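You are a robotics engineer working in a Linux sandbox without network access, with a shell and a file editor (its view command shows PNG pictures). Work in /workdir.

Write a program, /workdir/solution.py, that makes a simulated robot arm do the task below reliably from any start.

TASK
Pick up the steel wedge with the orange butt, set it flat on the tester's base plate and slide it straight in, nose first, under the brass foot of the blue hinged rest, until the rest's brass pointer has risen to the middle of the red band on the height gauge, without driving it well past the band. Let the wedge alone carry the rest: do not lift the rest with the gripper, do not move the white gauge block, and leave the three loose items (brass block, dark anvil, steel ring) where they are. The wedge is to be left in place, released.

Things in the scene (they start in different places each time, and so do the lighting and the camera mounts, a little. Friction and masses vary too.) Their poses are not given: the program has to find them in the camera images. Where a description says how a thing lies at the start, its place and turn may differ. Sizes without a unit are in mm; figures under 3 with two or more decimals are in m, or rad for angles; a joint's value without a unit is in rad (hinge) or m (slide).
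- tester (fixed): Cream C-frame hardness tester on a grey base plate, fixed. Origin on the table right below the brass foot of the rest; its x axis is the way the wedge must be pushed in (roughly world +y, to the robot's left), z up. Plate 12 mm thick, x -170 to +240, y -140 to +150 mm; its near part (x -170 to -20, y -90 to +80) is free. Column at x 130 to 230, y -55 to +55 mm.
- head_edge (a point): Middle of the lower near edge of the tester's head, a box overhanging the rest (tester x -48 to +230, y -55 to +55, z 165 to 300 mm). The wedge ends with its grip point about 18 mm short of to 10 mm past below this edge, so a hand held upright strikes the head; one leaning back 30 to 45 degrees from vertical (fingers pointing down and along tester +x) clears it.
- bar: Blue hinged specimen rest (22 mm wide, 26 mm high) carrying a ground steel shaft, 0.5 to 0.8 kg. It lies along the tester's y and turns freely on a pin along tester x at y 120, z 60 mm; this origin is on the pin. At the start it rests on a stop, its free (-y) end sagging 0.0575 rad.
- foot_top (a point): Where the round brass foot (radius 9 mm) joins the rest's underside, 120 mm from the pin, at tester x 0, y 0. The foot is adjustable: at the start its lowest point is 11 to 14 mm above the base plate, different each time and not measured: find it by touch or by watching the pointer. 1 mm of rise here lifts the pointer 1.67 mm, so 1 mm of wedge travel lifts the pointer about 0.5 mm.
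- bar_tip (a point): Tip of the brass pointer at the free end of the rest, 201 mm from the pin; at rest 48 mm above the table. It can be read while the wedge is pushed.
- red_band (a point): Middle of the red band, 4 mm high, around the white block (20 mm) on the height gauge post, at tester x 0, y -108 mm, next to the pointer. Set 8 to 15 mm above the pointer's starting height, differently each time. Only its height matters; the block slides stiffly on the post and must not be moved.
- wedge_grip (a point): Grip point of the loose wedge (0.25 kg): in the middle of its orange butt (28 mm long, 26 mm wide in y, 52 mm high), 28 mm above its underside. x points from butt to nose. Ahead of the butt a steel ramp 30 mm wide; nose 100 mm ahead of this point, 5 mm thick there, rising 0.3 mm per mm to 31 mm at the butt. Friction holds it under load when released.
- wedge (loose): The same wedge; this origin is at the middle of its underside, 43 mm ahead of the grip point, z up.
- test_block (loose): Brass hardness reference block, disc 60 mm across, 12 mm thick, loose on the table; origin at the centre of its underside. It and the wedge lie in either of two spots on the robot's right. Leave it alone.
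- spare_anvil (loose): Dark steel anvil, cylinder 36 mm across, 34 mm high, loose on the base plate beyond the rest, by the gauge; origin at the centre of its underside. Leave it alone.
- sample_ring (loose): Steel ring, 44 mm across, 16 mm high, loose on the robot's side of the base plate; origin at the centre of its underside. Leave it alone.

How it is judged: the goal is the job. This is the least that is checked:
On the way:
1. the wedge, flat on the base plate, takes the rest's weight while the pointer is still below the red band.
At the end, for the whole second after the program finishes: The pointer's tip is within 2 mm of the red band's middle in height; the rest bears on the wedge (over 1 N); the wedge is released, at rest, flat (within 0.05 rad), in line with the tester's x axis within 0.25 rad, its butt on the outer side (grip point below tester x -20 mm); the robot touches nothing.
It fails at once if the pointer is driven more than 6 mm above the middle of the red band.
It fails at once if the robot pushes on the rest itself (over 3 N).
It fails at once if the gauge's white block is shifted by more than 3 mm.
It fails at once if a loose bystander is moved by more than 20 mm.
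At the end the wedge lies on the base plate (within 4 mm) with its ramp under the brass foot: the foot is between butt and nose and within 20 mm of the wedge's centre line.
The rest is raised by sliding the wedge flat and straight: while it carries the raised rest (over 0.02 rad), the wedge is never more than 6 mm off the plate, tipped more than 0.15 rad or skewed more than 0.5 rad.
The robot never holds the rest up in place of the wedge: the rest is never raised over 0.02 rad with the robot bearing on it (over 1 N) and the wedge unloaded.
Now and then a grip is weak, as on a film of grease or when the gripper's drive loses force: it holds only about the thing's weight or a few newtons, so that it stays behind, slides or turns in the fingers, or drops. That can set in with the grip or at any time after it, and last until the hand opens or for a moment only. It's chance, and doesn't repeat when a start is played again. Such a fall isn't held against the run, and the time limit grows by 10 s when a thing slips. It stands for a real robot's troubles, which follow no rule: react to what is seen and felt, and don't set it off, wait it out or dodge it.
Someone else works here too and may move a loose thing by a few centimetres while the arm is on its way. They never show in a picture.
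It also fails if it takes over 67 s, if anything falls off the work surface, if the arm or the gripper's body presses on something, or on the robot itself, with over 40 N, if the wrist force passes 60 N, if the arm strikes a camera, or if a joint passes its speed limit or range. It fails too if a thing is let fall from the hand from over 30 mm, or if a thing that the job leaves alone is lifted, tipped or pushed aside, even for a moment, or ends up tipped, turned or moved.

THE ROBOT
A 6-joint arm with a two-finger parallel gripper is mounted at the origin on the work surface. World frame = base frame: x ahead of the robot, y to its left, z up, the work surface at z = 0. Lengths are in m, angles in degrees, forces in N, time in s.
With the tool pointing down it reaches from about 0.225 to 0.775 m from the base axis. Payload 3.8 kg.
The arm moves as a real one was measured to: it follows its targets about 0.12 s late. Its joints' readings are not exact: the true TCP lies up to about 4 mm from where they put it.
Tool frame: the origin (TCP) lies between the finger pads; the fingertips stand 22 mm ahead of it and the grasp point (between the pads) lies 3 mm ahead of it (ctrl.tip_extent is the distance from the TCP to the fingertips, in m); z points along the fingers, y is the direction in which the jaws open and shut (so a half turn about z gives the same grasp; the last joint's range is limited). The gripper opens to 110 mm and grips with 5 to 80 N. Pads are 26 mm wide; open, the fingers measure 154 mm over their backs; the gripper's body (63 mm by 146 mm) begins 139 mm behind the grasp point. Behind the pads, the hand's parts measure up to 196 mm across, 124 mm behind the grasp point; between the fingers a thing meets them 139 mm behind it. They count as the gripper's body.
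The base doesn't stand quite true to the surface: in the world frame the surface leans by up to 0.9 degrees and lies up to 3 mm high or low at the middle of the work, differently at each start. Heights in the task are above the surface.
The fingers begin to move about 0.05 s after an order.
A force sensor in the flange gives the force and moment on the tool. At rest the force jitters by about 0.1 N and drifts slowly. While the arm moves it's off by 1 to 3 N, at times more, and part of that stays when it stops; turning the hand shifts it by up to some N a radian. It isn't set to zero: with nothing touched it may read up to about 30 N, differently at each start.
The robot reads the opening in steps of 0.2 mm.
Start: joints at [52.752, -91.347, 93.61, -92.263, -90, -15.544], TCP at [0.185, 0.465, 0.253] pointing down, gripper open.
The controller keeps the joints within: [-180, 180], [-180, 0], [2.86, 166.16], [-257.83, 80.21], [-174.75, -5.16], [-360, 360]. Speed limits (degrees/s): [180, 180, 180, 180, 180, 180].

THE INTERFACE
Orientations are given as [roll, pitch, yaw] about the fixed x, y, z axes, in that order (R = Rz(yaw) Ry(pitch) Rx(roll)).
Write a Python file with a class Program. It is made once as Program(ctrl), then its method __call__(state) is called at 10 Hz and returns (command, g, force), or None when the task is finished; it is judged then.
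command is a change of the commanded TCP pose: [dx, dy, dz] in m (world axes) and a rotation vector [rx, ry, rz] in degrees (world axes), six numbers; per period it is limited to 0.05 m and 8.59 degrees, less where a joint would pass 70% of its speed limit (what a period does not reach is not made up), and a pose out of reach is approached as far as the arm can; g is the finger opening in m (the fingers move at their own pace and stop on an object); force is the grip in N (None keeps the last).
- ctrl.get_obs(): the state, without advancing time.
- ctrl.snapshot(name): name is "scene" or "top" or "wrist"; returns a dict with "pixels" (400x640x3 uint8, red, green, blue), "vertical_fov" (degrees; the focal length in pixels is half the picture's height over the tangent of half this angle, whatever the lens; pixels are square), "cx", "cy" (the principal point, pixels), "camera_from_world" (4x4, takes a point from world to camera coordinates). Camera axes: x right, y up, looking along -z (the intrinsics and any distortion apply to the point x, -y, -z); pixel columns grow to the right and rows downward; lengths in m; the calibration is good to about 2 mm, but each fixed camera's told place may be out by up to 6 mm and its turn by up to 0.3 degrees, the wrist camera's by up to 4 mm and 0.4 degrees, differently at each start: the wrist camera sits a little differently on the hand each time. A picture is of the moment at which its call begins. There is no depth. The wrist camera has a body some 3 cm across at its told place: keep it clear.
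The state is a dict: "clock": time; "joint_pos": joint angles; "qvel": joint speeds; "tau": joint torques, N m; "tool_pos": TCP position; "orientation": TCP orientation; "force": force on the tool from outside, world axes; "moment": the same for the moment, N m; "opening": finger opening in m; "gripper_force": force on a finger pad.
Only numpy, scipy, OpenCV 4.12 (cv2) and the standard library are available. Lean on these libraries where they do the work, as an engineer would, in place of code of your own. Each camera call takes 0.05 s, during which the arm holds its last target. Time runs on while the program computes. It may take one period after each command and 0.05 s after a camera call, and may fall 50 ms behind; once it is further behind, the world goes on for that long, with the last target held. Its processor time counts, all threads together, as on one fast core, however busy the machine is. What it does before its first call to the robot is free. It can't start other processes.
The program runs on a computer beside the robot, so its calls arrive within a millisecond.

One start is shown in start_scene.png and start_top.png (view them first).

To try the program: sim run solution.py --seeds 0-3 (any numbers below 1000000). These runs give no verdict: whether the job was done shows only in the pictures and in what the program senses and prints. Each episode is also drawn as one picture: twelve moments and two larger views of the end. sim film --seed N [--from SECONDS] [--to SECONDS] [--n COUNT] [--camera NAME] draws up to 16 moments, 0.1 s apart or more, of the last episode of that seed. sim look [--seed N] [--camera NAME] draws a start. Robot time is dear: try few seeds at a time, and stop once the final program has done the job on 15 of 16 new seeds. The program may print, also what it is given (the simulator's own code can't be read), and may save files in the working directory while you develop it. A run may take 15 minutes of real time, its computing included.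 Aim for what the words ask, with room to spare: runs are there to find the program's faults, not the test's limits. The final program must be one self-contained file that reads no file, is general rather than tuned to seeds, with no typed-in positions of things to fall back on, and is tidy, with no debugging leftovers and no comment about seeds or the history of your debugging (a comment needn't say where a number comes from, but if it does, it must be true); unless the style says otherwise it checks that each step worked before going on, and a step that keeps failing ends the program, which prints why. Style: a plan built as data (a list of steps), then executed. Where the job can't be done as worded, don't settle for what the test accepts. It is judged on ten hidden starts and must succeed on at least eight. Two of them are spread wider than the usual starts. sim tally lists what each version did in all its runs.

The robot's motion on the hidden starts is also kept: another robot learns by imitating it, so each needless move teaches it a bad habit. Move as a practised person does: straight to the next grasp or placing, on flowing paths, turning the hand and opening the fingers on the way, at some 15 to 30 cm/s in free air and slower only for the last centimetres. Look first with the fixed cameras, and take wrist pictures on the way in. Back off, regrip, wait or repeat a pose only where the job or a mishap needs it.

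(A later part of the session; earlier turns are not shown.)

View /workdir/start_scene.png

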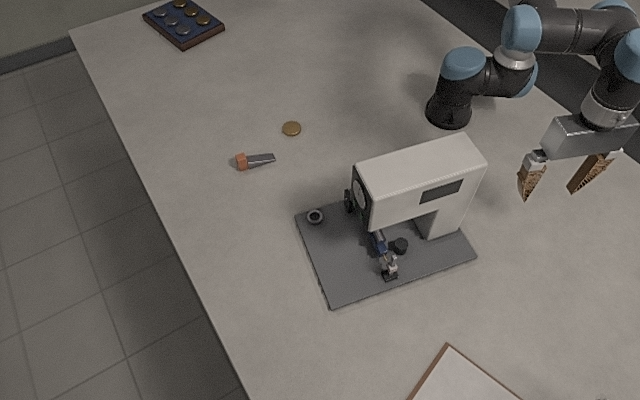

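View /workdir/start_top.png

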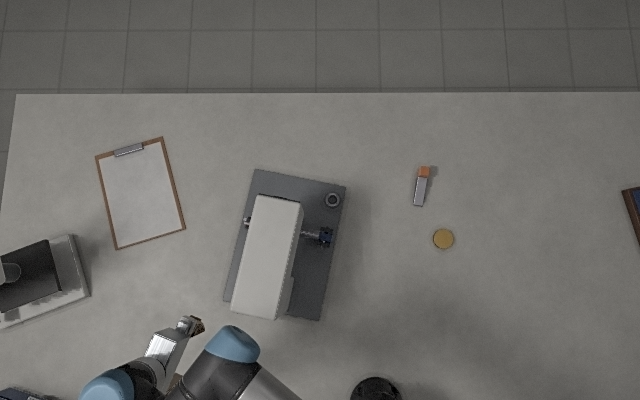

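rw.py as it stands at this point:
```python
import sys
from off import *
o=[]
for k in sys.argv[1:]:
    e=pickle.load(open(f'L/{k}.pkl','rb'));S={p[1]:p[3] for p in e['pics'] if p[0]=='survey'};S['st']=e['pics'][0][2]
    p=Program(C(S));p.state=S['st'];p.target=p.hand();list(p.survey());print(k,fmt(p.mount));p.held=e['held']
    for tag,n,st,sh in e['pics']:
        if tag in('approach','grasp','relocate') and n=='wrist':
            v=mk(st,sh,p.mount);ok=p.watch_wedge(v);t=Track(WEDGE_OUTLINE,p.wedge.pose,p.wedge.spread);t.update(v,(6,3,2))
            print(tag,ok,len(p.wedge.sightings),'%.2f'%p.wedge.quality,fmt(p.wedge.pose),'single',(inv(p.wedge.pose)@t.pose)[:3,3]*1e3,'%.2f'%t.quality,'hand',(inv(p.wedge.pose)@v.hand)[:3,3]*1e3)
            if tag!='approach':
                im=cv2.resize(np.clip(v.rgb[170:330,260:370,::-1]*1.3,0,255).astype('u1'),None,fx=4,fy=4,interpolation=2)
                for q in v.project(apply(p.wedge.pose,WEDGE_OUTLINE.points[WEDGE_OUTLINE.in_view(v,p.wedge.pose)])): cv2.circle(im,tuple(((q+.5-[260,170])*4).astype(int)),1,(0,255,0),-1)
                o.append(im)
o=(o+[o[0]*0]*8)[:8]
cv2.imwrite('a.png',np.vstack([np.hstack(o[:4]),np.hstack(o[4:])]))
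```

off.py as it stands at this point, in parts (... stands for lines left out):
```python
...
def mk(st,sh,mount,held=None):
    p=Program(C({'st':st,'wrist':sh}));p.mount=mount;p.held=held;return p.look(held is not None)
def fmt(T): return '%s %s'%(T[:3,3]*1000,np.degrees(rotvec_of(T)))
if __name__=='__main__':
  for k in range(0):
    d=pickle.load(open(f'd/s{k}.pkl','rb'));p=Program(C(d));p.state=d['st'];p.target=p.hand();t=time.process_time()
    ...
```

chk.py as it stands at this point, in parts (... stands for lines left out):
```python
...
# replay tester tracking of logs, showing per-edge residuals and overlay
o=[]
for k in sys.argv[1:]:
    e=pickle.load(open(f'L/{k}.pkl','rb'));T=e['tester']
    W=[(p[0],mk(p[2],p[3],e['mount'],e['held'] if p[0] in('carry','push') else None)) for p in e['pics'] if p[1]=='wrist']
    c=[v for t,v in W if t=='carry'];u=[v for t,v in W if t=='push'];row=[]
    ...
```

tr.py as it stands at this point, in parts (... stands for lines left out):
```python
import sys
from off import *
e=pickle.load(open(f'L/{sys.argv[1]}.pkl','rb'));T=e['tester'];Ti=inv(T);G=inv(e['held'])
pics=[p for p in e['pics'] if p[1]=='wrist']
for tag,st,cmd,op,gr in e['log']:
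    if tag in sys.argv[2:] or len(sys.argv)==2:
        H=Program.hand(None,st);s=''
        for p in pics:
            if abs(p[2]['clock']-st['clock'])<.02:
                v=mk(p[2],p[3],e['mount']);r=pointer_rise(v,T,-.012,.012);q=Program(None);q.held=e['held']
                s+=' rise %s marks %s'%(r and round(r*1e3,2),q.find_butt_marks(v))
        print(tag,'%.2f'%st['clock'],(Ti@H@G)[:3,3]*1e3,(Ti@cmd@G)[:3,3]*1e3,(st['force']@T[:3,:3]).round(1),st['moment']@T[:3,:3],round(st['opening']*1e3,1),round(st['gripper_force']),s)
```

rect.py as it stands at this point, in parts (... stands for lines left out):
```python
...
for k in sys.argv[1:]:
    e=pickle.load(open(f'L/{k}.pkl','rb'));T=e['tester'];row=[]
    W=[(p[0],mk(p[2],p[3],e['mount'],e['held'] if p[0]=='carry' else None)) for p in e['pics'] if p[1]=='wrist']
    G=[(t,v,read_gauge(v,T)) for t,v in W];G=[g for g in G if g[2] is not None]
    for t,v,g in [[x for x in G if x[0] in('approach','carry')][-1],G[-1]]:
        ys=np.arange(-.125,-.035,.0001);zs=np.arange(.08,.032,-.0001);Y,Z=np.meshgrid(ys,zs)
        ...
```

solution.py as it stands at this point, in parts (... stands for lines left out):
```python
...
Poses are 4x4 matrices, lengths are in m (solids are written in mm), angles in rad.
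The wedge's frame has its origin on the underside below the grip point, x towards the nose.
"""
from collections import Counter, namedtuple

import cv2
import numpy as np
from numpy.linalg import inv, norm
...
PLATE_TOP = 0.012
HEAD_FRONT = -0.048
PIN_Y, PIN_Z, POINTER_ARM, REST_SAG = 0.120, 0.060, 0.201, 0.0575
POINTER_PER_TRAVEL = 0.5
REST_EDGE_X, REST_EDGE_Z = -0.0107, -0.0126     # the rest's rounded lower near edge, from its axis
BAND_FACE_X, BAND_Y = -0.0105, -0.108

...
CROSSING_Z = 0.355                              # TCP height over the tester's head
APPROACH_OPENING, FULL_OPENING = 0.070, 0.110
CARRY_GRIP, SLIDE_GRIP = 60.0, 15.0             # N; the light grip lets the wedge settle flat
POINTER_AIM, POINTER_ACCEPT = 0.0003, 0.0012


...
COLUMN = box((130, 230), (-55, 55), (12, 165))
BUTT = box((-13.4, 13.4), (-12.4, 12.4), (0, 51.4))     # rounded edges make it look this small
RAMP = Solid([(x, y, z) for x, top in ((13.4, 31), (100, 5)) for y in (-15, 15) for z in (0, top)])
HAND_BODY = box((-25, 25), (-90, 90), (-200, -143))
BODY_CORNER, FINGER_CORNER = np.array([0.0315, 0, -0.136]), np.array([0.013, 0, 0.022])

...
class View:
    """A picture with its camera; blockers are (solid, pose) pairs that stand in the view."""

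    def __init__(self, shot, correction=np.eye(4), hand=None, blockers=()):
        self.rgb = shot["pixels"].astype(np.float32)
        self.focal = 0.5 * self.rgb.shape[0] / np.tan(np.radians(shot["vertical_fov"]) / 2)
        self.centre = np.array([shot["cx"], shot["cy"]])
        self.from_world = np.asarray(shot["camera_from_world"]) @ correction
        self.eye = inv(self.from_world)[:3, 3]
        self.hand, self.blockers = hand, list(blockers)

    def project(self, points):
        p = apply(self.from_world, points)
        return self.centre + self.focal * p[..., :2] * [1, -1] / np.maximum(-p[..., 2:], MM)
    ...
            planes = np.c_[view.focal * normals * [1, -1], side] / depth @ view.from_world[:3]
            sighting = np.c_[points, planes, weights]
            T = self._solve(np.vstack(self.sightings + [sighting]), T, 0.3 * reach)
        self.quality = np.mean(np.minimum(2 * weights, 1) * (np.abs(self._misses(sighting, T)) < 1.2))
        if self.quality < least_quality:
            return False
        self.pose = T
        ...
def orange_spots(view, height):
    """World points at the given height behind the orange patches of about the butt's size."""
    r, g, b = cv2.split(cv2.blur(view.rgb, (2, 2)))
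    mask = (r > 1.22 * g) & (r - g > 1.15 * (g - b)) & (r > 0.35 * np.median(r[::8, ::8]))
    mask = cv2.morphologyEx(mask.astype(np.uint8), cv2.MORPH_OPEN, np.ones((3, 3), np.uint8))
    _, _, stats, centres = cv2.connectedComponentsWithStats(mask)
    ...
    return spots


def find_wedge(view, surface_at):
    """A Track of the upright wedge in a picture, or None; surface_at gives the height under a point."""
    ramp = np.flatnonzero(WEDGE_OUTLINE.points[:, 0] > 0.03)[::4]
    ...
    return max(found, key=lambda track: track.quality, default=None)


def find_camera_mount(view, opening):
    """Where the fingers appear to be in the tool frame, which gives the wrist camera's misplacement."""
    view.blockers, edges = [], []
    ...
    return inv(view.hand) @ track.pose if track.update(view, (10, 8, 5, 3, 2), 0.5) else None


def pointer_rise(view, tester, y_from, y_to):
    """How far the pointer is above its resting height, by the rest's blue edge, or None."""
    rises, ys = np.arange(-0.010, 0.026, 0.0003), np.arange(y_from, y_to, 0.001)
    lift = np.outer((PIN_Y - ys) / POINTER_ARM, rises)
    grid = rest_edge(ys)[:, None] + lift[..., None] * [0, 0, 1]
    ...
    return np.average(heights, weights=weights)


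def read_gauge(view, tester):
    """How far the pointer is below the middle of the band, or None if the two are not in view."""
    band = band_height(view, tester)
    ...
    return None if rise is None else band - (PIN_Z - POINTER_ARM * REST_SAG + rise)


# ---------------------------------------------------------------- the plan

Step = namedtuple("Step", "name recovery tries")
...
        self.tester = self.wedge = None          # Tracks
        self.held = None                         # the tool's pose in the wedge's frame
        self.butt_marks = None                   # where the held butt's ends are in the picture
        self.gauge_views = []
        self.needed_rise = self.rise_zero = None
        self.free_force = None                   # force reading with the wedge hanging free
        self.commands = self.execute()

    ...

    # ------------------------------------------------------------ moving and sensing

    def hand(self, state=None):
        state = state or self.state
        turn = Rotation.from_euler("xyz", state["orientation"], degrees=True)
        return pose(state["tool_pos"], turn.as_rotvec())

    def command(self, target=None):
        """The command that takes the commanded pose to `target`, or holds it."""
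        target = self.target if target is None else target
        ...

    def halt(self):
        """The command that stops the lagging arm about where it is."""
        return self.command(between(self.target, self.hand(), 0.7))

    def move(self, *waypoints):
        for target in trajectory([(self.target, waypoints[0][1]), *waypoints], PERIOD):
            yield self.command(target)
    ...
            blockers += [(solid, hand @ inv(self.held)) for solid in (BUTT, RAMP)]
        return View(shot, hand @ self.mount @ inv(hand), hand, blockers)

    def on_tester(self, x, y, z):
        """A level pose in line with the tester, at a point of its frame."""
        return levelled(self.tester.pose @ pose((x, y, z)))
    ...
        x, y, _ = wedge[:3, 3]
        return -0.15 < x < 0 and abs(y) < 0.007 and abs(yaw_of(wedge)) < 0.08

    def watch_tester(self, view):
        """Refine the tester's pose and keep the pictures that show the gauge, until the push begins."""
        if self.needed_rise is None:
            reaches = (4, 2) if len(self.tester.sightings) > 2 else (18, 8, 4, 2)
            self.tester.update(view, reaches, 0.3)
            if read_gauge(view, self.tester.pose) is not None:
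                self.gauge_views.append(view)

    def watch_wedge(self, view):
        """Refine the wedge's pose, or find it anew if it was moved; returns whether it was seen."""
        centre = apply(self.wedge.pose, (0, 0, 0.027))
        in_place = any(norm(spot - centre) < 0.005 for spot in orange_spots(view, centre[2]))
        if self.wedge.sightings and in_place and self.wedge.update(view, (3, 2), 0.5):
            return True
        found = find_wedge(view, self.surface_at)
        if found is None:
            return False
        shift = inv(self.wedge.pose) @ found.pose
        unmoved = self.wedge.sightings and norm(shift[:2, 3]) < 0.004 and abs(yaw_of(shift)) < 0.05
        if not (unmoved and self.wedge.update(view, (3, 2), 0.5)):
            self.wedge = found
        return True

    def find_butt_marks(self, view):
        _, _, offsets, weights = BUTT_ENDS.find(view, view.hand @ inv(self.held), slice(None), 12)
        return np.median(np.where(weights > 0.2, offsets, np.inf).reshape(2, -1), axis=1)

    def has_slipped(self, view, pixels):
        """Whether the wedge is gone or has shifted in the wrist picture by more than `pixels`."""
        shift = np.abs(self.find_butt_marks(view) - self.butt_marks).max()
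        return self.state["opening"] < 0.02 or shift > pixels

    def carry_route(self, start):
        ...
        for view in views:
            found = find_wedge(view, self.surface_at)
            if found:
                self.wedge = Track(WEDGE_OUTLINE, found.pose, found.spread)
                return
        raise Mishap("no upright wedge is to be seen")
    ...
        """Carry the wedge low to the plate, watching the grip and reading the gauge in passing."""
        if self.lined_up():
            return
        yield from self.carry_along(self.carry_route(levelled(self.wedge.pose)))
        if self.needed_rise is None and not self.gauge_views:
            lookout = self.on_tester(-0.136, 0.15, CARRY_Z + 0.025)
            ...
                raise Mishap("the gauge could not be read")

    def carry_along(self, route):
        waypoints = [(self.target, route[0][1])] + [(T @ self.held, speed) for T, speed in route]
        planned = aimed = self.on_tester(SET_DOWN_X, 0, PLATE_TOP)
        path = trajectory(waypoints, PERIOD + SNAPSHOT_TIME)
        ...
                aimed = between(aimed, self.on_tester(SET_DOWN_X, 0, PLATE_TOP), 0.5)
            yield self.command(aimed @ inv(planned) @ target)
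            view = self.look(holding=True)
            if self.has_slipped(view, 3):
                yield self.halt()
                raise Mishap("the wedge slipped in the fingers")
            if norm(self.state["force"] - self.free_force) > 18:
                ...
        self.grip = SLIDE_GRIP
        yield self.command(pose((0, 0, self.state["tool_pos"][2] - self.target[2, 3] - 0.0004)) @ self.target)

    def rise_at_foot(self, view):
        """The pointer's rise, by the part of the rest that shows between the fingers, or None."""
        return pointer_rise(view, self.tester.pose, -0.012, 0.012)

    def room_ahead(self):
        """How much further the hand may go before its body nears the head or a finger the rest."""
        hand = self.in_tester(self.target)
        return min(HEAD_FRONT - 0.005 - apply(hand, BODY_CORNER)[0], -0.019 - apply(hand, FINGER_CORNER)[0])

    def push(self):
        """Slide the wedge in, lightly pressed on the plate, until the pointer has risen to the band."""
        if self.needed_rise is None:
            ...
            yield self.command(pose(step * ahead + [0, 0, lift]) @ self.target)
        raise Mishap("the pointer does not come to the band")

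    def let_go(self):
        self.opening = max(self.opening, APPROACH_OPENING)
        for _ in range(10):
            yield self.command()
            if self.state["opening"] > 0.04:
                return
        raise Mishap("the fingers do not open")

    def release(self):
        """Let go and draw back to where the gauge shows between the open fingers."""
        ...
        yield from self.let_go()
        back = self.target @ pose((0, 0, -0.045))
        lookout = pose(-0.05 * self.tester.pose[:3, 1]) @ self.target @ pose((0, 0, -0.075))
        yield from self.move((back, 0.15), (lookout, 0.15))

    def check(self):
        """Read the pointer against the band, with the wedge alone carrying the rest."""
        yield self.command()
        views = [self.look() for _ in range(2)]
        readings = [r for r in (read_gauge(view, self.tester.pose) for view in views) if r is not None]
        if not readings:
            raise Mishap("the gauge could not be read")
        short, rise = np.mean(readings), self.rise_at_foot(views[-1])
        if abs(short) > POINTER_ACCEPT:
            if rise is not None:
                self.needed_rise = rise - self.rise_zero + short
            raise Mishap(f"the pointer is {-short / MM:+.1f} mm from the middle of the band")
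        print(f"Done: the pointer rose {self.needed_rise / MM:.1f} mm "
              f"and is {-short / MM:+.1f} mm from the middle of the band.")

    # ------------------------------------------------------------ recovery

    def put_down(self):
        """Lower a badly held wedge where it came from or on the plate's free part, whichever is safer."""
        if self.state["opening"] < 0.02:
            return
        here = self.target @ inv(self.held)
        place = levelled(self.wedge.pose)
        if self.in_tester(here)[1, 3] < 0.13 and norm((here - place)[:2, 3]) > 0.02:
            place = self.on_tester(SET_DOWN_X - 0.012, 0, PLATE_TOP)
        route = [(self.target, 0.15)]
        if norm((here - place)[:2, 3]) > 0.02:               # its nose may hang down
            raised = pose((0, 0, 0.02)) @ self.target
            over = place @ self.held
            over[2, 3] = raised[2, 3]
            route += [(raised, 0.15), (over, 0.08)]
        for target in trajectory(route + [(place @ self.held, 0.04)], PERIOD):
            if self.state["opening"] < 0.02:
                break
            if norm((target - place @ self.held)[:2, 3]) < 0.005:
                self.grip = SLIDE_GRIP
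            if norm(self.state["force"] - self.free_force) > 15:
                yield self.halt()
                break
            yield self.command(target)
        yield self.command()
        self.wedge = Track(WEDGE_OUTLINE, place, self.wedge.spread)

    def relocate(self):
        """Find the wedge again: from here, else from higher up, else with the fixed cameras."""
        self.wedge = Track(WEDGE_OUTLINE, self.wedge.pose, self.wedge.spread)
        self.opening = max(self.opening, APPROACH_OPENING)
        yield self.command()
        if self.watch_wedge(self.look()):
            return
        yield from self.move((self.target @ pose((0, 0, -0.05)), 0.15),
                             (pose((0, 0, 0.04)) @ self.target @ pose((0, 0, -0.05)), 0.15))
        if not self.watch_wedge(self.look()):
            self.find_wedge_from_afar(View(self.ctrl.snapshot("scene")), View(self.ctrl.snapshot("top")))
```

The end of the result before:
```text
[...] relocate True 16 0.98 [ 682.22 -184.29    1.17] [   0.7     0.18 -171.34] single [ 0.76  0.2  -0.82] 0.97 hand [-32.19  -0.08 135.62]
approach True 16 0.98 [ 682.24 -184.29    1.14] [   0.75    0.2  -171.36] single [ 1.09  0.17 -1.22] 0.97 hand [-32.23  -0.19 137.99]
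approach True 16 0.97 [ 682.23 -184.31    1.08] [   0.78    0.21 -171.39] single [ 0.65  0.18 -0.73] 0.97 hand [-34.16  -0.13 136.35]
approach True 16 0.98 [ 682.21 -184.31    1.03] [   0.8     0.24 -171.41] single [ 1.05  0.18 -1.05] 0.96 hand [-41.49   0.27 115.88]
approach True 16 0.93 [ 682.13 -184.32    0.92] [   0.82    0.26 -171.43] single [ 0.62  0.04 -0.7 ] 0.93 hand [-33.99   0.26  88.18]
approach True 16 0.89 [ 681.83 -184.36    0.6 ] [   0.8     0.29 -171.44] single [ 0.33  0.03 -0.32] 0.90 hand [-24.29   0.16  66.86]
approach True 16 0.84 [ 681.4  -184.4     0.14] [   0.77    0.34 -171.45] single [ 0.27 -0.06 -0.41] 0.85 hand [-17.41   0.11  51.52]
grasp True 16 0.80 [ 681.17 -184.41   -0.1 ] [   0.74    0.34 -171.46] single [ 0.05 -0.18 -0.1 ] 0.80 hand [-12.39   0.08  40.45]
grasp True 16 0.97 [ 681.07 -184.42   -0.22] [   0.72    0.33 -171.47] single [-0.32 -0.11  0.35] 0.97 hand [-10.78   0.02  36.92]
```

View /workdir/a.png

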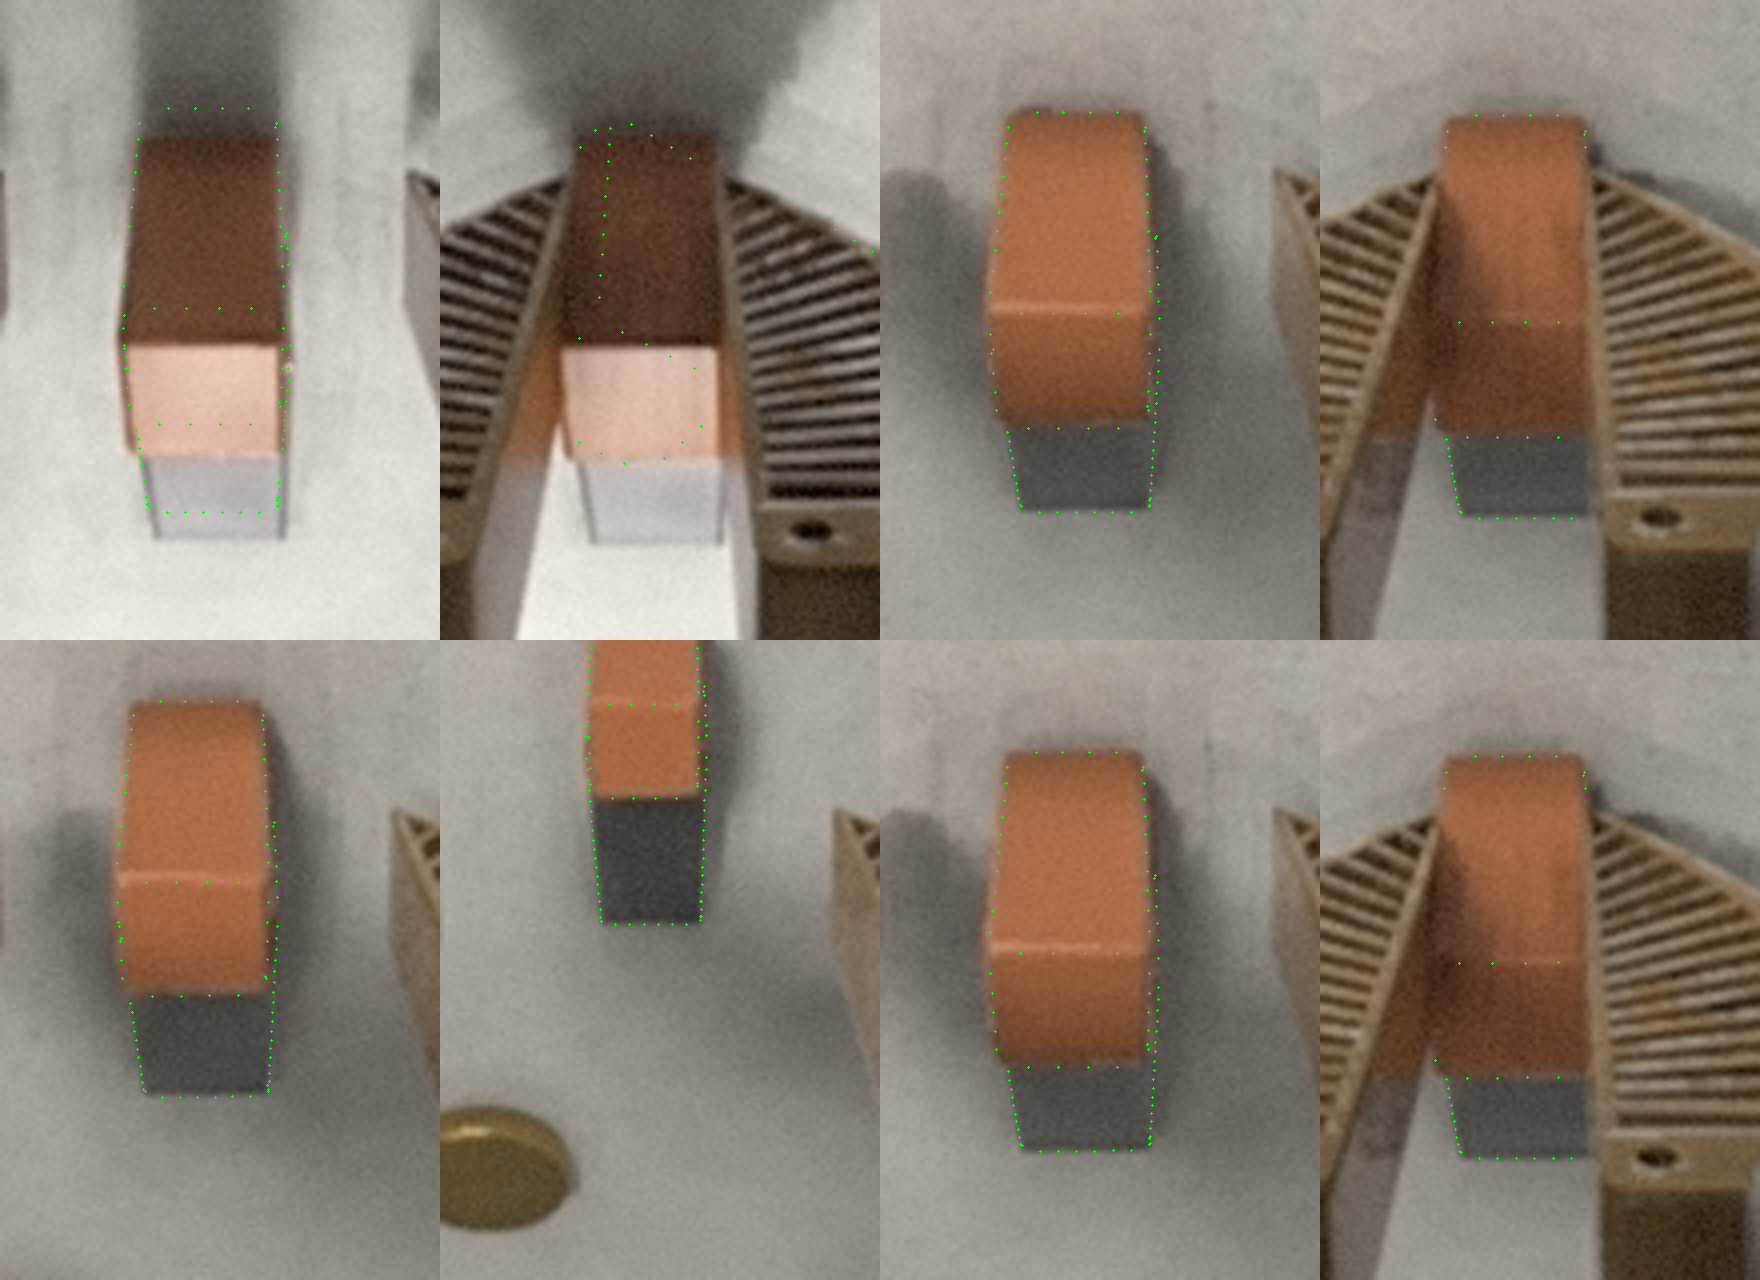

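```bash
cd /workdir; python3 - <<'E'
s=open('solution.py').read()
def rep(a,b):
    global s
    assert s.count(a)==1,(s.count(a),a);s=s.replace(a,b)
def cut(a,b,new):
    global s
    i=s.index(a);j=s.index(b,i);s=s[:i]+new+s[j:]
rep("from collections import Counter, namedtuple\n","from collections import Counter, namedtuple\nfrom copy import copy\n")
rep("POINTER_PER_TRAVEL = 0.5\n","POINTER_PER_TRAVEL, LEAST_RISE = 0.5, 0.008\n")
rep("POINTER_AIM, POINTER_ACCEPT = 0.0003, 0.0012","POINTER_TOLERANCE = 0.0012")
rep("POINTER_ACCEPT","POINTER_TOLERANCE")
rep("HAND_BODY = ","BUTT_GLOW = box((-16, 16.5), (-15, 15), (0, 54))        # how far its colour spreads in a picture\nREST = box((-11, 11), (-65, 130), (40, 100))\nHAND_BODY = ")
rep('''    def project(self, points):''','''    def with_blockers(self, solids, place):
        view = copy(self)
        view.blockers = self.blockers + [(solid, place) for solid in solids]
        return view

    def project(self, points):''')
rep('''        self.quality = np.mean(np.minimum(2 * weights, 1) * (np.abs(self._misses(sighting, T)) < 1.2))
''','''        # The edges across a long body must match too, or it could be anywhere along its length.
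        matched = np.minimum(2 * weights, 1) * (np.abs(self._misses(sighting, T)) < 1.3)
        crosswise = matched[np.abs(self.outline.along[seen, 1]) > 0.9]
        self.quality = min(matched.mean(), crosswise.mean() + 0.1 if len(crosswise) else 1)
''')
rep("r > 1.22 * g","r > 1.15 * g")
cut("def find_wedge(view","def find_camera_mount",'''def wedge_track(guess, height_spread=0.0015):
    return Track(WEDGE_OUTLINE, guess, [0.01, 0.01, height_spread, 0.004, 0.004, 0.2])


def find_wedge(view, surface_at):
    """A Track of the upright wedge in a picture, or None; surface_at gives the height under a point."""
    ramp = np.flatnonzero(WEDGE_OUTLINE.points[:, 0] > 0.03)[::4]
    found = []
    for spot in orange_spots(view, 0.028):
        floor = surface_at(spot)
        spot = view.point_at_height(view.project(spot), floor + 0.028)
        guesses = [pose((*spot[:2], floor), (0, 0, yaw)) for yaw in np.radians(np.arange(0, 360, 8))]
        scores = np.array([WEDGE_OUTLINE.find(view, T, ramp, 4)[3].mean() for T in guesses])
        scores *= scores >= np.maximum(np.roll(scores, 1), np.roll(scores, -1))
        for i, shift in product(np.argsort(-scores)[:3], (0, 0.007, -0.007)):
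            track = wedge_track(guesses[i] @ pose((shift, 0, 0)))
            if track.update(view, (6, 3, 2), 0.55):
                if track.quality > 0.8:
                    return track
                found.append(track)
    return max(found, key=lambda track: track.quality, default=None)


''')
rep("from copy import copy\n","from copy import copy\nfrom itertools import product\n")
rep('''def pointer_rise(view, tester, y_from, y_to):''','''def pointer_rise(view, tester, y_range, rise_range):''')
rep("rises, ys = np.arange(-0.010, 0.026, 0.0003), np.arange(y_from, y_to, 0.001)","rises, ys = np.arange(*rise_range, 0.0003), np.arange(*y_range, 0.001)")
cut("def read_gauge","# ---------------------------------------------------------------- the plan",'''def read_gauge(views, tester):
    """How far the pointer is below the middle of the band, by the last pictures that show it, or None.

    The band is compared with the rest's free end in the same picture or in one taken close by.
    """
    readings = []
    for view in reversed(views):
        band = band_height(view, tester)
        if band is None:
            continue
        close = sorted((v for v in views if norm(v.eye - view.eye) < 0.06), key=lambda v: norm(v.eye - view.eye))
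        rises = (pointer_rise(v, tester, (-0.058, -0.028), (-0.008, 0.024)) for v in close)
        rise = next((r for r in rises if r is not None), None)
        if rise is not None:
            readings.append(band - (PIN_Z - POINTER_ARM * REST_SAG + rise))
        if len(readings) == 3:
            break
    return np.median(readings) if readings else None


''')
cut("        self.gauge_views = []","        self.free_force = None",'''        self.passing_views = []                  # pictures taken before the first push
        self.needed_rise = None                  # of the pointer
        self.rise_goal = None                    # what the rest should read between the fingers
        self.end_x = None                        # tester x of the wedge with the pointer at the band
        self.correction = None                   # how far below the band the check found the pointer
''')
rep("return self.command(between(self.target, self.hand(), 0.7))","return self.command(between(self.target, self.hand(), 0.5))")
cut("    def move(self","    def on_tester",'''    def move(self, *targets, speed=0.15):
        waypoints = [self.target] + [self.within_reach(target) for target in targets]
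        for target in trajectory([(T, speed) for T in waypoints], PERIOD):
            yield self.command(target)

    def look(self, holding=False):
        """A wrist picture, corrected for the camera's mount."""
        self.state = self.ctrl.get_obs()
        shot, hand = self.ctrl.snapshot("wrist"), self.hand()
        view = View(shot, hand @ self.mount @ inv(hand), hand)
        view = view.with_blockers(hand_solids(self.state["opening"]), hand)
        return view.with_blockers((BUTT_GLOW, RAMP), hand @ inv(self.held)) if holding else view

''')
cut("    def hand(self","    def command",'''    def hand(self):
        turn = Rotation.from_euler("xyz", self.state["orientation"], degrees=True)
        return pose(self.state["tool_pos"], turn.as_rotvec())

''')
rep("hand=None, blockers=()):","hand=None):");rep("hand, list(blockers)","hand, []")
cut("    def watch_tester","    def find_butt_marks",'''    def watch_tester(self, view):
        """Until the first push, refine the tester's pose and keep the picture for reading the gauge."""
        if self.needed_rise is None:
            self.tester.update(view, (8, 4, 2) if len(self.tester.sightings) > 2 else (18, 8, 4, 2), 0.25)
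            self.passing_views.append(view)

    def watch_wedge(self, view):
        """Refine the wedge's pose, or find it anew if it was moved; returns whether it was seen."""
        view = view.with_blockers((HEAD, REST), self.tester.pose)
        if self.wedge.update(view, (3, 2) if self.wedge.sightings else (6, 3, 2), 0.6):
            return True
        height = self.wedge.pose[2, 3] - self.surface_at(self.wedge.pose[:3, 3])
        found = find_wedge(view, lambda point: self.surface_at(point) + height)
        if found and not self.wedge.sightings:
            found.spread = self.wedge.spread
        self.wedge = found or self.wedge
        return found is not None

''')
rep('''        shift = np.abs(self.find_butt_marks(view) - self.butt_marks).max()
''','''        shift = np.abs(self.find_butt_marks(view) - self.butt_marks).max()
''')
rep("self.wedge = Track(WEDGE_OUTLINE, found.pose, found.spread)","self.wedge = wedge_track(found.pose, height_spread=0.004)")
cut("        yield from self.carry_along(self.carry_route(lev","        waypoints = [(self.target, route[0][1])]",'''        route = self.carry_route(levelled(self.wedge.pose))
''')
rep('''            if self.has_slipped(view, 3):
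''','''            if self.has_slipped(view, 3) or self.state["gripper_force"] < CARRY_GRIP / 4:
''')
cut("    def rise_at_foot","    def room_ahead",'''    def rise_at_foot(self, view, expected):
        """The pointer's rise, by the part of the rest that shows between the fingers, or None."""
        return pointer_rise(view, self.tester.pose, (-0.012, 0.012), (expected - 0.007, expected + 0.007))

''')
cut("    def push(self)","    def let_go",'''    def feel_for_foot(self, view, x, moments, zeros):
        """Note the rest's reading on its stop and, once the ramp takes the foot, where the push will end."""
        moments.append(self.state["moment"] @ self.tester.pose[:3, 1])
        zero = np.median(zeros[-3:]) if zeros else None
        rise = self.rise_at_foot(view, zero or 0.0)
        felt = len(moments) > 4 and moments[-1] - moments[-3] > 0.35
        seen = None not in (rise, zero) and rise - zero > 0.002
        if x > -0.088 and (felt or seen):
            self.end_x = x - 0.0025 + self.needed_rise / POINTER_PER_TRAVEL
            self.rise_goal = None if zero is None else zero + self.needed_rise
        elif x > -0.058:
            raise Mishap("the ramp does not meet the foot")
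        elif rise is not None:
            zeros.append(rise)

    def end_by_sight(self, view, x):
        """Where the push should end, judging by the rest's rise in this picture, or None."""
        if self.rise_goal is None or self.end_x - x > self.needed_rise / POINTER_PER_TRAVEL:
            return None
        rise = self.rise_at_foot(view, self.rise_goal - (self.end_x - x) * POINTER_PER_TRAVEL)
        return None if rise is None else x + (self.rise_goal - rise) / POINTER_PER_TRAVEL

    def push(self):
        """Slide the wedge in, lightly pressed on the plate, until the pointer has risen to the band.

        Touch gives a first idea of where that is; sight of the rising rest refines it, within bounds.
        If the gauge did not show on the way, the least rise is made and `check` finds what is left.
        """
        if self.needed_rise is None:
            self.needed_rise = np.clip(read_gauge(self.passing_views, self.tester.pose) or 0, LEAST_RISE, 0.015)
        self.grip = SLIDE_GRIP
        ahead = self.tester.pose[:3, 0] * [1, 1, 0]
        moments, zeros, ends, step = [], [], [], 0.0
        for _ in range(45):
            view = self.look(holding=True)
            self.wedge = wedge_track(levelled(view.hand @ inv(self.held)))
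            x = self.in_tester(self.wedge.pose)[0, 3]
            force = self.state["force"] - self.free_force
            if abs(force @ ahead) > 25:
                yield self.command(pose(-0.003 * np.sign(step) * ahead) @ self.target)
                raise Mishap("the push is blocked")
            if self.has_slipped(view, 7):
                yield self.halt()
                raise Mishap("the fingers slid along the wedge")

            if self.correction is not None:
                self.end_x = x + self.correction / POINTER_PER_TRAVEL
                self.correction = self.rise_goal = None
            if self.end_x is None:
                self.feel_for_foot(view, x, moments, zeros)
            if self.end_x is not None:
                ends = ends or [self.end_x]
                end = self.end_by_sight(view, x)
                if end is not None and abs(end - ends[0]) < 0.006:
                    ends.append(end)
                self.end_x = np.median(ends[-3:])
            left = 0.03 if self.end_x is None else self.end_x - x
            if abs(left) < 0.0007 and abs(step) < 0.0012:
                return

            lag = (self.target[:3, 3] - view.hand[:3, 3]) @ ahead
            step = np.clip(0.7 * (left - lag) + 0.0007 * np.sign(left), -0.002, min(0.005, step + 0.002))
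            room = self.room_ahead()
            if room < 0.0002 and left - lag > 0.001:
                raise Mishap("the hand needs to lean further back to clear the head")
            step = min(step, room)
            lift = np.clip((force[2] - 5) * 0.03 * MM, -0.2 * MM, 0.4 * MM)
            yield self.command(pose(step * ahead + [0, 0, lift]) @ self.target)
        raise Mishap("the pointer does not come to the band")

''')
rep("yield from self.move((back, 0.15), (lookout, 0.15))","yield from self.move(back, lookout)")
cut("        views = [self.look() for","        print(f\"Done",'''        short = read_gauge([self.look(), self.look()], self.tester.pose)
        if short is None:
            raise Mishap("the gauge could not be read")
        if abs(short) > POINTER_TOLERANCE:
            self.correction = short
            raise Mishap(f"the pointer is {-short / MM:+.1f} mm from the middle of the band")
''')
cut('        print(f"Done','    # ------------------------------------------------------------ recovery','''        print(f"Done: the pointer is {-short / MM:+.1f} mm from the middle of the band.")

''')
cut("    def put_down","    def relocate",'''    def put_down(self):
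        """Lower a badly held wedge where it came from or on the plate's free part, whichever is safer."""
        if self.state["opening"] < 0.02:
            return
        here, place = self.target @ inv(self.held), levelled(self.wedge.pose)
        if self.in_tester(here)[1, 3] < 0.13 and norm((here - place)[:2, 3]) > 0.02:
            place = self.on_tester(SET_DOWN_X - 0.004, 0, PLATE_TOP)
            self.wedge = wedge_track(place)
        down = place @ self.held
        route = [(self.target, 0.035)]
        if norm((here - place)[:2, 3]) > 0.02:               # go higher, as its nose may hang down
            raised, over = pose((0, 0, 0.02)) @ self.target, down.copy()
            over[2, 3] = raised[2, 3]
            route = [(self.target, 0.15), (self.within_reach(raised), 0.15), (self.within_reach(over), 0.06)]
        for target in trajectory(route + [(down, 0.025)], PERIOD):
            if self.state["opening"] < 0.02:
                break
            if norm(self.state["force"] - self.free_force) > 9:
                yield self.command(self.hand())
                break
            if norm((target - down)[:2, 3]) < 0.005:
                self.grip = SLIDE_GRIP
            yield self.command(target)
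        yield self.command()

''')
cut("        self.wedge = Track(WEDGE_OUTLINE, self.wedge.pose, self.wedge.spread)","        if not self.watch_wedge(self.look()):",'''        self.opening = max(self.opening, APPROACH_OPENING)
        yield self.command()
        if self.watch_wedge(self.look()):
            return
        back = self.target @ pose((0, 0, -0.05))
        yield from self.move(back, pose((0, 0, 0.04)) @ back)
''')
open('solution.py','w').write(s)
E
cat > devtail.py <<'E'

import pickle, os, random
_P=Program
class _Ctrl:
    def __init__(s,c,o): s.c=c;s.o=o
    def get_obs(s): return s.c.get_obs()
    def snapshot(s,n):
        st=s.c.get_obs();sh=s.c.snapshot(n);o=s.o;o.n+=1
        with open(f'{o.dir}/p{o.n:04d}.pkl','wb') as f: pickle.dump((o.tag,n,st,sh),f)
        return sh
class Program(_P):
    def __init__(s,ctrl):
        s.n=0;s.log=[];s.tag='';s.marks=[];k=5
        while True:
            try: os.mkdir(f'L/{k}');break
            except FileExistsError: k+=1
        s.dir=f'L/{k}';print('log',k);s.k=k
        for n in [p.name for p in PLAN]+['put_down','relocate']:
            def w(n=n,f=getattr(s,n)):
                s.tag=n;s.marks.append('%s %.1f'%(n,s.state['clock']));yield from f()
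            setattr(s,n,w)
        super().__init__(_Ctrl(ctrl,s))
    def __call__(s,st):
        r=super().__call__(st);s.log.append((s.tag,st,s.target.copy(),s.opening,s.grip))
        if r is None or len(s.log)%5==0:
            with open(s.dir+'/log.pkl','wb') as f: pickle.dump(dict(log=s.log,mount=s.mount,tester=s.tester.pose,held=s.held),f)
        if r is not None: return s.inject(r)
        np.set_printoptions(precision=1,suppress=True);f=lambda x:x and round(x*1e3,1)
        print(*s.marks,sep=', ')
        print('tester',s.tester.pose[:3,3]*1e3,round(np.degrees(yaw_of(s.tester.pose))),'corr',(inv(s.tester.guess)@s.tester.pose)[:3,3]*1e3,'lean',round(np.degrees(np.arcsin(s.held[0,2]))),'need',f(s.needed_rise),'read',f(read_gauge(s.passing_views,s.tester.pose)),'goal',f(s.rise_goal),'wedge',s.in_tester(s.wedge.pose)[:3,3]*1e3,'marks',s.butt_marks)
    def inject(s,r): return r
E
python3 - <<'E'
s=open('off.py').read()
s=s[:s.index("if __name__")]+'''
import glob,os
def load(k):
    if os.path.exists(f'L/{k}.pkl'): return pickle.load(open(f'L/{k}.pkl','rb'))
    e=pickle.load(open(f'L/{k}/log.pkl','rb'));e['pics']=[pickle.load(open(f,'rb')) for f in sorted(glob.glob(f'L/{k}/p*.pkl'))];return e
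def handof(st): p=Program(None);p.state=st;return p.hand()
if __name__=='__main__':
  for k in range(10):
    d=pickle.load(open(f'd/s{k}.pkl','rb'));p=Program(C(d));p.state=d['st'];p.target=p.hand();t=time.process_time()
    list(p.survey());t=time.process_time()-t
    print(k,fmt(p.tester.pose),round(t,2),[(fmt(p.in_tester(w.pose)),round(float(w.quality),2)) if w else None for w in (find_wedge(View(d[n]),p.surface_at) for n in('top','scene'))])
'''
open('off.py','w').write(s)
for f in ('rw.py','chk.py','rect.py','tr.py'):
    s=open(f).read().replace("pickle.load(open(f'L/{k}.pkl','rb'))","load(k)").replace("pickle.load(open(f'L/{sys.argv[1]}.pkl','rb'))","load(sys.argv[1])").replace("Program.hand(None,st)","handof(st)").replace("v=mk(p[2],p[3],e['mount']);r=pointer_rise(v,T,-.012,.012)","v=mk(p[2],p[3],e['mount'],e['held'] if tag=='push' else None);r=pointer_rise(v,T,(-.012,.012),(-.005,.02))").replace("read_gauge(v,T)","read_gauge([v],T)")
    open(f,'w').write(s)
E
rm L/4.pkl; python3 off.py; python3 rw.py 0 1 2 | cut -c1-130
```

```text
0 [558.11 124.46  -0.01] [  0.     0.   160.92] 0.26 [('[-203.38  221.86   -0.04] [ 0.    0.   22.46]', 0.98), ('[-194.02  226.8     0.01] [ 0.01  0.   22.54]', 0.99)]
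1 [574.77 222.68  -0.17] [  0.     0.   174.21] 0.21 [('[-134.93  403.63    0.  ] [-0.    0.   16.11]', 0.98), ('[-146.38  409.38   -0.01] [-0.   0.  17.7]', 1.0)]
2 [582.47 262.5   -0.09] [  0.     0.   166.52] 0.21 [('[-204.43  412.91   -0.07] [ 0.01  0.   21.39]', 0.96), ('[-194.99  410.32   -0.06] [-0.01  0.02 22.18]', 0.98)]
3 [489.13 249.32  -0.03] [  -0.    -0.  -179.3] 0.35 [('[-27.44 466.99  -0.14] [  0.01   0.01 -17.38]', 0.81), ('[-34.2  463.24   0.03] [  0.    -0.01 -15.92]', 0.97)]
4 [630.47 214.99  -0.23] [  -0.    -0.  -179.7] 0.21 [('[111.58 358.54   0.03] [-0.01 -0.01 12.54]', 0.98), ('[118.89 354.88   0.01] [-0.    0.01 13.66]', 0.98)]
5 [566.61 170.33  -0.05] [  0.     0.   161.34] 0.24 [('[-20.87 359.6   -0.13] [ 0.01  0.01 -9.63]', 0.9), ('[-25.22 357.09  -0.05] [ 0.    0.02 -8.74]', 1.0)]
6 [616.42 162.56  -0.06] [  0.     0.   167.09] 0.23 [('[-145.9   307.5    -0.05] [  0.01   0.   -21.67]', 0.97), ('[-135.98  311.9    -0.02] [  0.02   0.   -20.72]', 1.0)]
7 [485.64 145.73  -0.03] [  -0.    -0.  -177.3] 0.22 [('[ -8.56 325.35  -0.01] [0.   0.   1.17]', 0.93), ('[-12.49 321.73  -0.05] [0.   0.02 0.23]', 0.93)]
8 [527.42 336.85  -0.22] [  0.     0.   161.68] 0.23 [('[-155.1   541.7     0.01] [-0.01 -0.    1.2 ]', 0.98), ('[-154.53  532.9    -0.06] [-0.01  0.01  1.28]', 0.96)]
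9 [564.97 294.01  -0.07] [  0.     0.   170.26] 0.22 [('[  2.97 495.34  -0.05] [-0.    0.01  6.61]', 0.95), ('[-13.21 496.21  -0.03] [-0.01  0.02  8.16]', 0.93)]
0 [ 0.79  2.3  -0.46] [-0.06  0.02 -0.03]
approach True 1 0.97 [ 673.8  -199.4     0.75] [  -0.     -0.03 -169.51] single [-0.02  0.05  0.19] 0.96 hand [ 108.38 -278.32  33
approach True 2 0.97 [ 673.95 -199.04    1.25] [  -0.02   -0.08 -169.48] single [-0.56 -1.05  1.57] 0.94 hand [  87.09 -234.82  30
approach True 3 0.96 [ 674.03 -199.15    1.14] [  -0.03   -0.12 -169.5 ] single [-0.27 -0.19  0.57] 0.96 hand [  67.36 -196.63  27
approach True 4 0.91 [ 674.08 -199.39    0.95] [  -0.06   -0.16 -169.61] single [-0.23  0.08  0.58] 0.89 hand [  48.7  -163.39  25
approach True 5 0.94 [ 674.08 -199.37    1.04] [  -0.06   -0.18 -169.62] single [-0.11 -0.13  0.37] 0.91 hand [  30.78 -131.97  22
approach True 6 0.94 [ 674.08 -199.3     1.15] [  -0.06   -0.16 -169.61] single [ 0.03 -0.01  0.04] 0.94 hand [  13.97 -102.09  20
approach True 7 0.93 [ 674.07 -199.27    1.16] [  -0.06   -0.14 -169.59] single [-0.09 -0.07 -0.04] 0.93 hand [ -1.82 -73.61 177.5
approach True 8 0.90 [ 674.1  -199.17    1.36] [  -0.07   -0.15 -169.62] single [ 0.12 -0.07 -0.28] 0.93 hand [-16.69 -46.27 154.7
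approach True 9 0.90 [ 674.09 -199.2     1.36] [  -0.08   -0.16 -169.65] single [ 0.56  0.12 -0.58] 0.89 hand [-29.76 -21.09 131.8
approach True 10 0.90 [ 674.08 -199.22    1.39] [  -0.09   -0.16 -169.68] single [ 1.04  0.13 -0.88] 0.90 hand [-32.95  -4.69 103.
approach True 11 0.89 [ 674.05 -199.27    1.34] [  -0.13   -0.16 -169.73] single [ 0.32  0.1  -0.22] 0.89 hand [-26.85  -0.18  78.
approach True 12 0.83 [ 674.03 -199.29    1.34] [  -0.16   -0.16 -169.76] single [ 0.1   0.04 -0.03] 0.83 hand [-19.46   0.06  59.
approach True 13 0.87 [ 674.03 -199.29    1.35] [  -0.18   -0.19 -169.78] single [ 0.97 -0.13 -0.86] 0.86 hand [-13.81   0.07  46.
grasp True 14 0.88 [ 674.02 -199.31    1.33] [  -0.2    -0.22 -169.8 ] single [ 0.76 -0.04 -0.75] 0.91 hand [-11.27   0.03  39.97]
grasp True 15 0.96 [ 674.02 -199.31    1.33] [  -0.21   -0.21 -169.81] single [ 0.44  0.31 -0.42] 0.96 hand [-10.08   0.07  36.93]
1 [ 1.34 -1.35 -0.56] [-0.12  0.01 -0.07]
approach True 1 0.98 [ 671.59 -149.84    0.78] [  -0.01   -0.02 -176.41] single [ 0.05 -0.35  0.71] 0.98 hand [ 119.75 -219.03  35
approach True 2 0.93 [ 671.47 -149.04    2.46] [  -0.01    0.   -176.44] single [-0.02 -0.64  1.55] 0.91 hand [  90.   -175.89  35
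approach True 3 0.92 [ 671.54 -149.01    2.69] [  -0.02    0.03 -176.48] single [-0.24 -0.11  0.79] 0.89 hand [  61.63 -136.1   34
approach True 4 0.87 [ 671.55 -149.16    2.41] [  -0.02    0.03 -176.49] single [ 0.09  0.33 -0.27] 0.85 hand [  36.04 -103.1   31
approach True 5 0.84 [ 671.54 -149.5     1.7 ] [   0.      0.04 -176.53] single [ 0.07  0.26 -0.77] 0.85 hand [ 17.81 -80.1  279.3
approach True 6 0.85 [ 671.55 -149.58    1.42] [   0.04    0.07 -176.49] single [-0.11  0.05 -0.13] 0.84 hand [  2.68 -61.14 240.3
approach True 7 0.86 [ 671.55 -149.56    1.35] [   0.08    0.1  -176.43] single [ 0.26  0.05 -0.58] 0.86 hand [-11.38 -43.28 203.5
approach True 8 0.88 [ 671.6  -149.47    1.46] [   0.11    0.14 -176.38] single [-0.73 -0.5   0.91] 0.87 hand [-24.43 -26.56 169.0
approach True 9 0.91 [ 671.58 -149.49    1.4 ] [   0.15    0.16 -176.3 ] single [ 2.29  0.75 -2.5 ] 0.94 hand [-35.11 -11.76 136.2
approach True 10 0.93 [ 671.54 -149.53    1.39] [   0.12    0.19 -176.3 ] single [ 2.    0.26 -1.43] 0.88 hand [-35.94  -2.89 103.
approach True 11 0.82 [ 671.47 -149.61    1.34] [   0.09    0.2  -176.34] single [ 2.54  0.3  -1.67] 0.90 hand [-28.79  -0.4   78.
approach True 12 0.83 [ 671.38 -149.67    1.13] [   0.02    0.25 -176.37] single [ 1.82  0.17 -1.99] 0.84 hand [-20.58  -0.29  59.
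approach True 13 0.85 [ 671.32 -149.72    1.02] [  -0.03    0.29 -176.39] single [ 2.46  0.11 -1.94] 0.88 hand [-14.33  -0.27  45.
grasp True 14 0.87 [ 671.26 -149.75    0.89] [  -0.12    0.32 -176.4 ] single [ 1.57  0.13 -1.16] 0.91 hand [-11.61  -0.31  40.08]
grasp True 15 0.71 [ 671.23 -149.77    0.89] [  -0.17    0.3  -176.41] single [ 1.66  0.22 -0.8 ] 0.86 hand [-10.1   -0.17  36.78]
2 [-0.56 -1.56 -1.58] [-0.08  0.03 -0.05]
approach True 1 0.92 [ 528.24 -192.82   -0.47] [ -0.     0.03 163.57] single [ 0.11  0.   -0.08] 0.93 hand [ 183.94 -219.89  345.9
approach True 2 0.91 [ 528.22 -192.12    0.15] [  0.02   0.05 163.77] single [ 0.11 -0.43  0.12] 0.87 hand [ 148.5  -188.66  325.1
approach True 3 0.95 [ 528.19 -191.19    1.45] [  0.04   0.04 163.87] single [ 0.3  -0.24 -0.12] 0.95 hand [ 119.08 -161.27  295.9
approach True 4 0.91 [ 528.31 -190.59    2.28] [  0.01   0.03 163.97] single [-0.13 -0.45 -1.07] 0.94 hand [  93.19 -135.74  267.0
approach True 5 0.86 [ 528.38 -190.22    2.8 ] [  0.03   0.03 163.98] single [ 0.1   0.14 -2.03] 0.94 hand [  68.94 -111.45  239.8
approach True 6 0.91 [ 528.5  -189.84    3.21] [  0.02   0.02 164.14] single [ 0.12 -0.44 -2.  ] 0.86 hand [ 45.32 -88.4  213.88]
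approach True 7 0.96 [ 528.64 -189.44    3.72] [ -0.04   0.   164.34] single [ 0.02 -0.42 -1.25] 0.92 hand [ 22.7  -66.27 188.88]
approach True 8 0.95 [ 528.69 -189.33    3.86] [ -0.06   0.01 164.38] single [ 0.99  0.16 -1.94] 0.96 hand [  1.41 -45.39 165.5 ]
approach True 9 0.93 [ 528.74 -189.23    4.05] [ -0.09   0.03 164.4 ] single [ 1.91  0.05 -2.75] 0.93 hand [-18.88 -25.46 142.89]
approach True 10 0.92 [ 528.76 -189.14    4.34] [ -0.09   0.02 164.38] single [ 0.94 -0.14 -0.18] 1.00 hand [-33.05  -8.62 116.99]
approach True 11 0.77 [ 528.77 -189.08    4.59] [ -0.08   0.01 164.34] single [ 1.44 -0.35 -0.5 ] 0.99 hand [-32.18  -0.93  88.78]
approach True 12 0.73 [ 528.77 -189.03    4.79] [ -0.02  -0.01 164.3 ] single [ 1.08 -0.56 -0.46] 0.97 hand [-26.     0.28  64.95]
approach True 13 0.73 [ 528.78 -188.97    4.91] [  0.04  -0.03 164.28] single [ 1.37 -0.6  -1.1 ] 0.97 hand [-19.21   0.33  46.7 ]
grasp True 14 0.70 [ 528.79 -188.93    5.03] [  0.08  -0.04 164.24] single [ 1.24 -0.49 -0.88] 0.94 hand [-12.39   0.05  34.51]
grasp True 15 0.96 [ 528.78 -188.92    5.03] [  0.14  -0.05 164.22] single [ 0.99 -0.49 -1.07] 0.95 hand [-9.13 -0.16 30.87]
```

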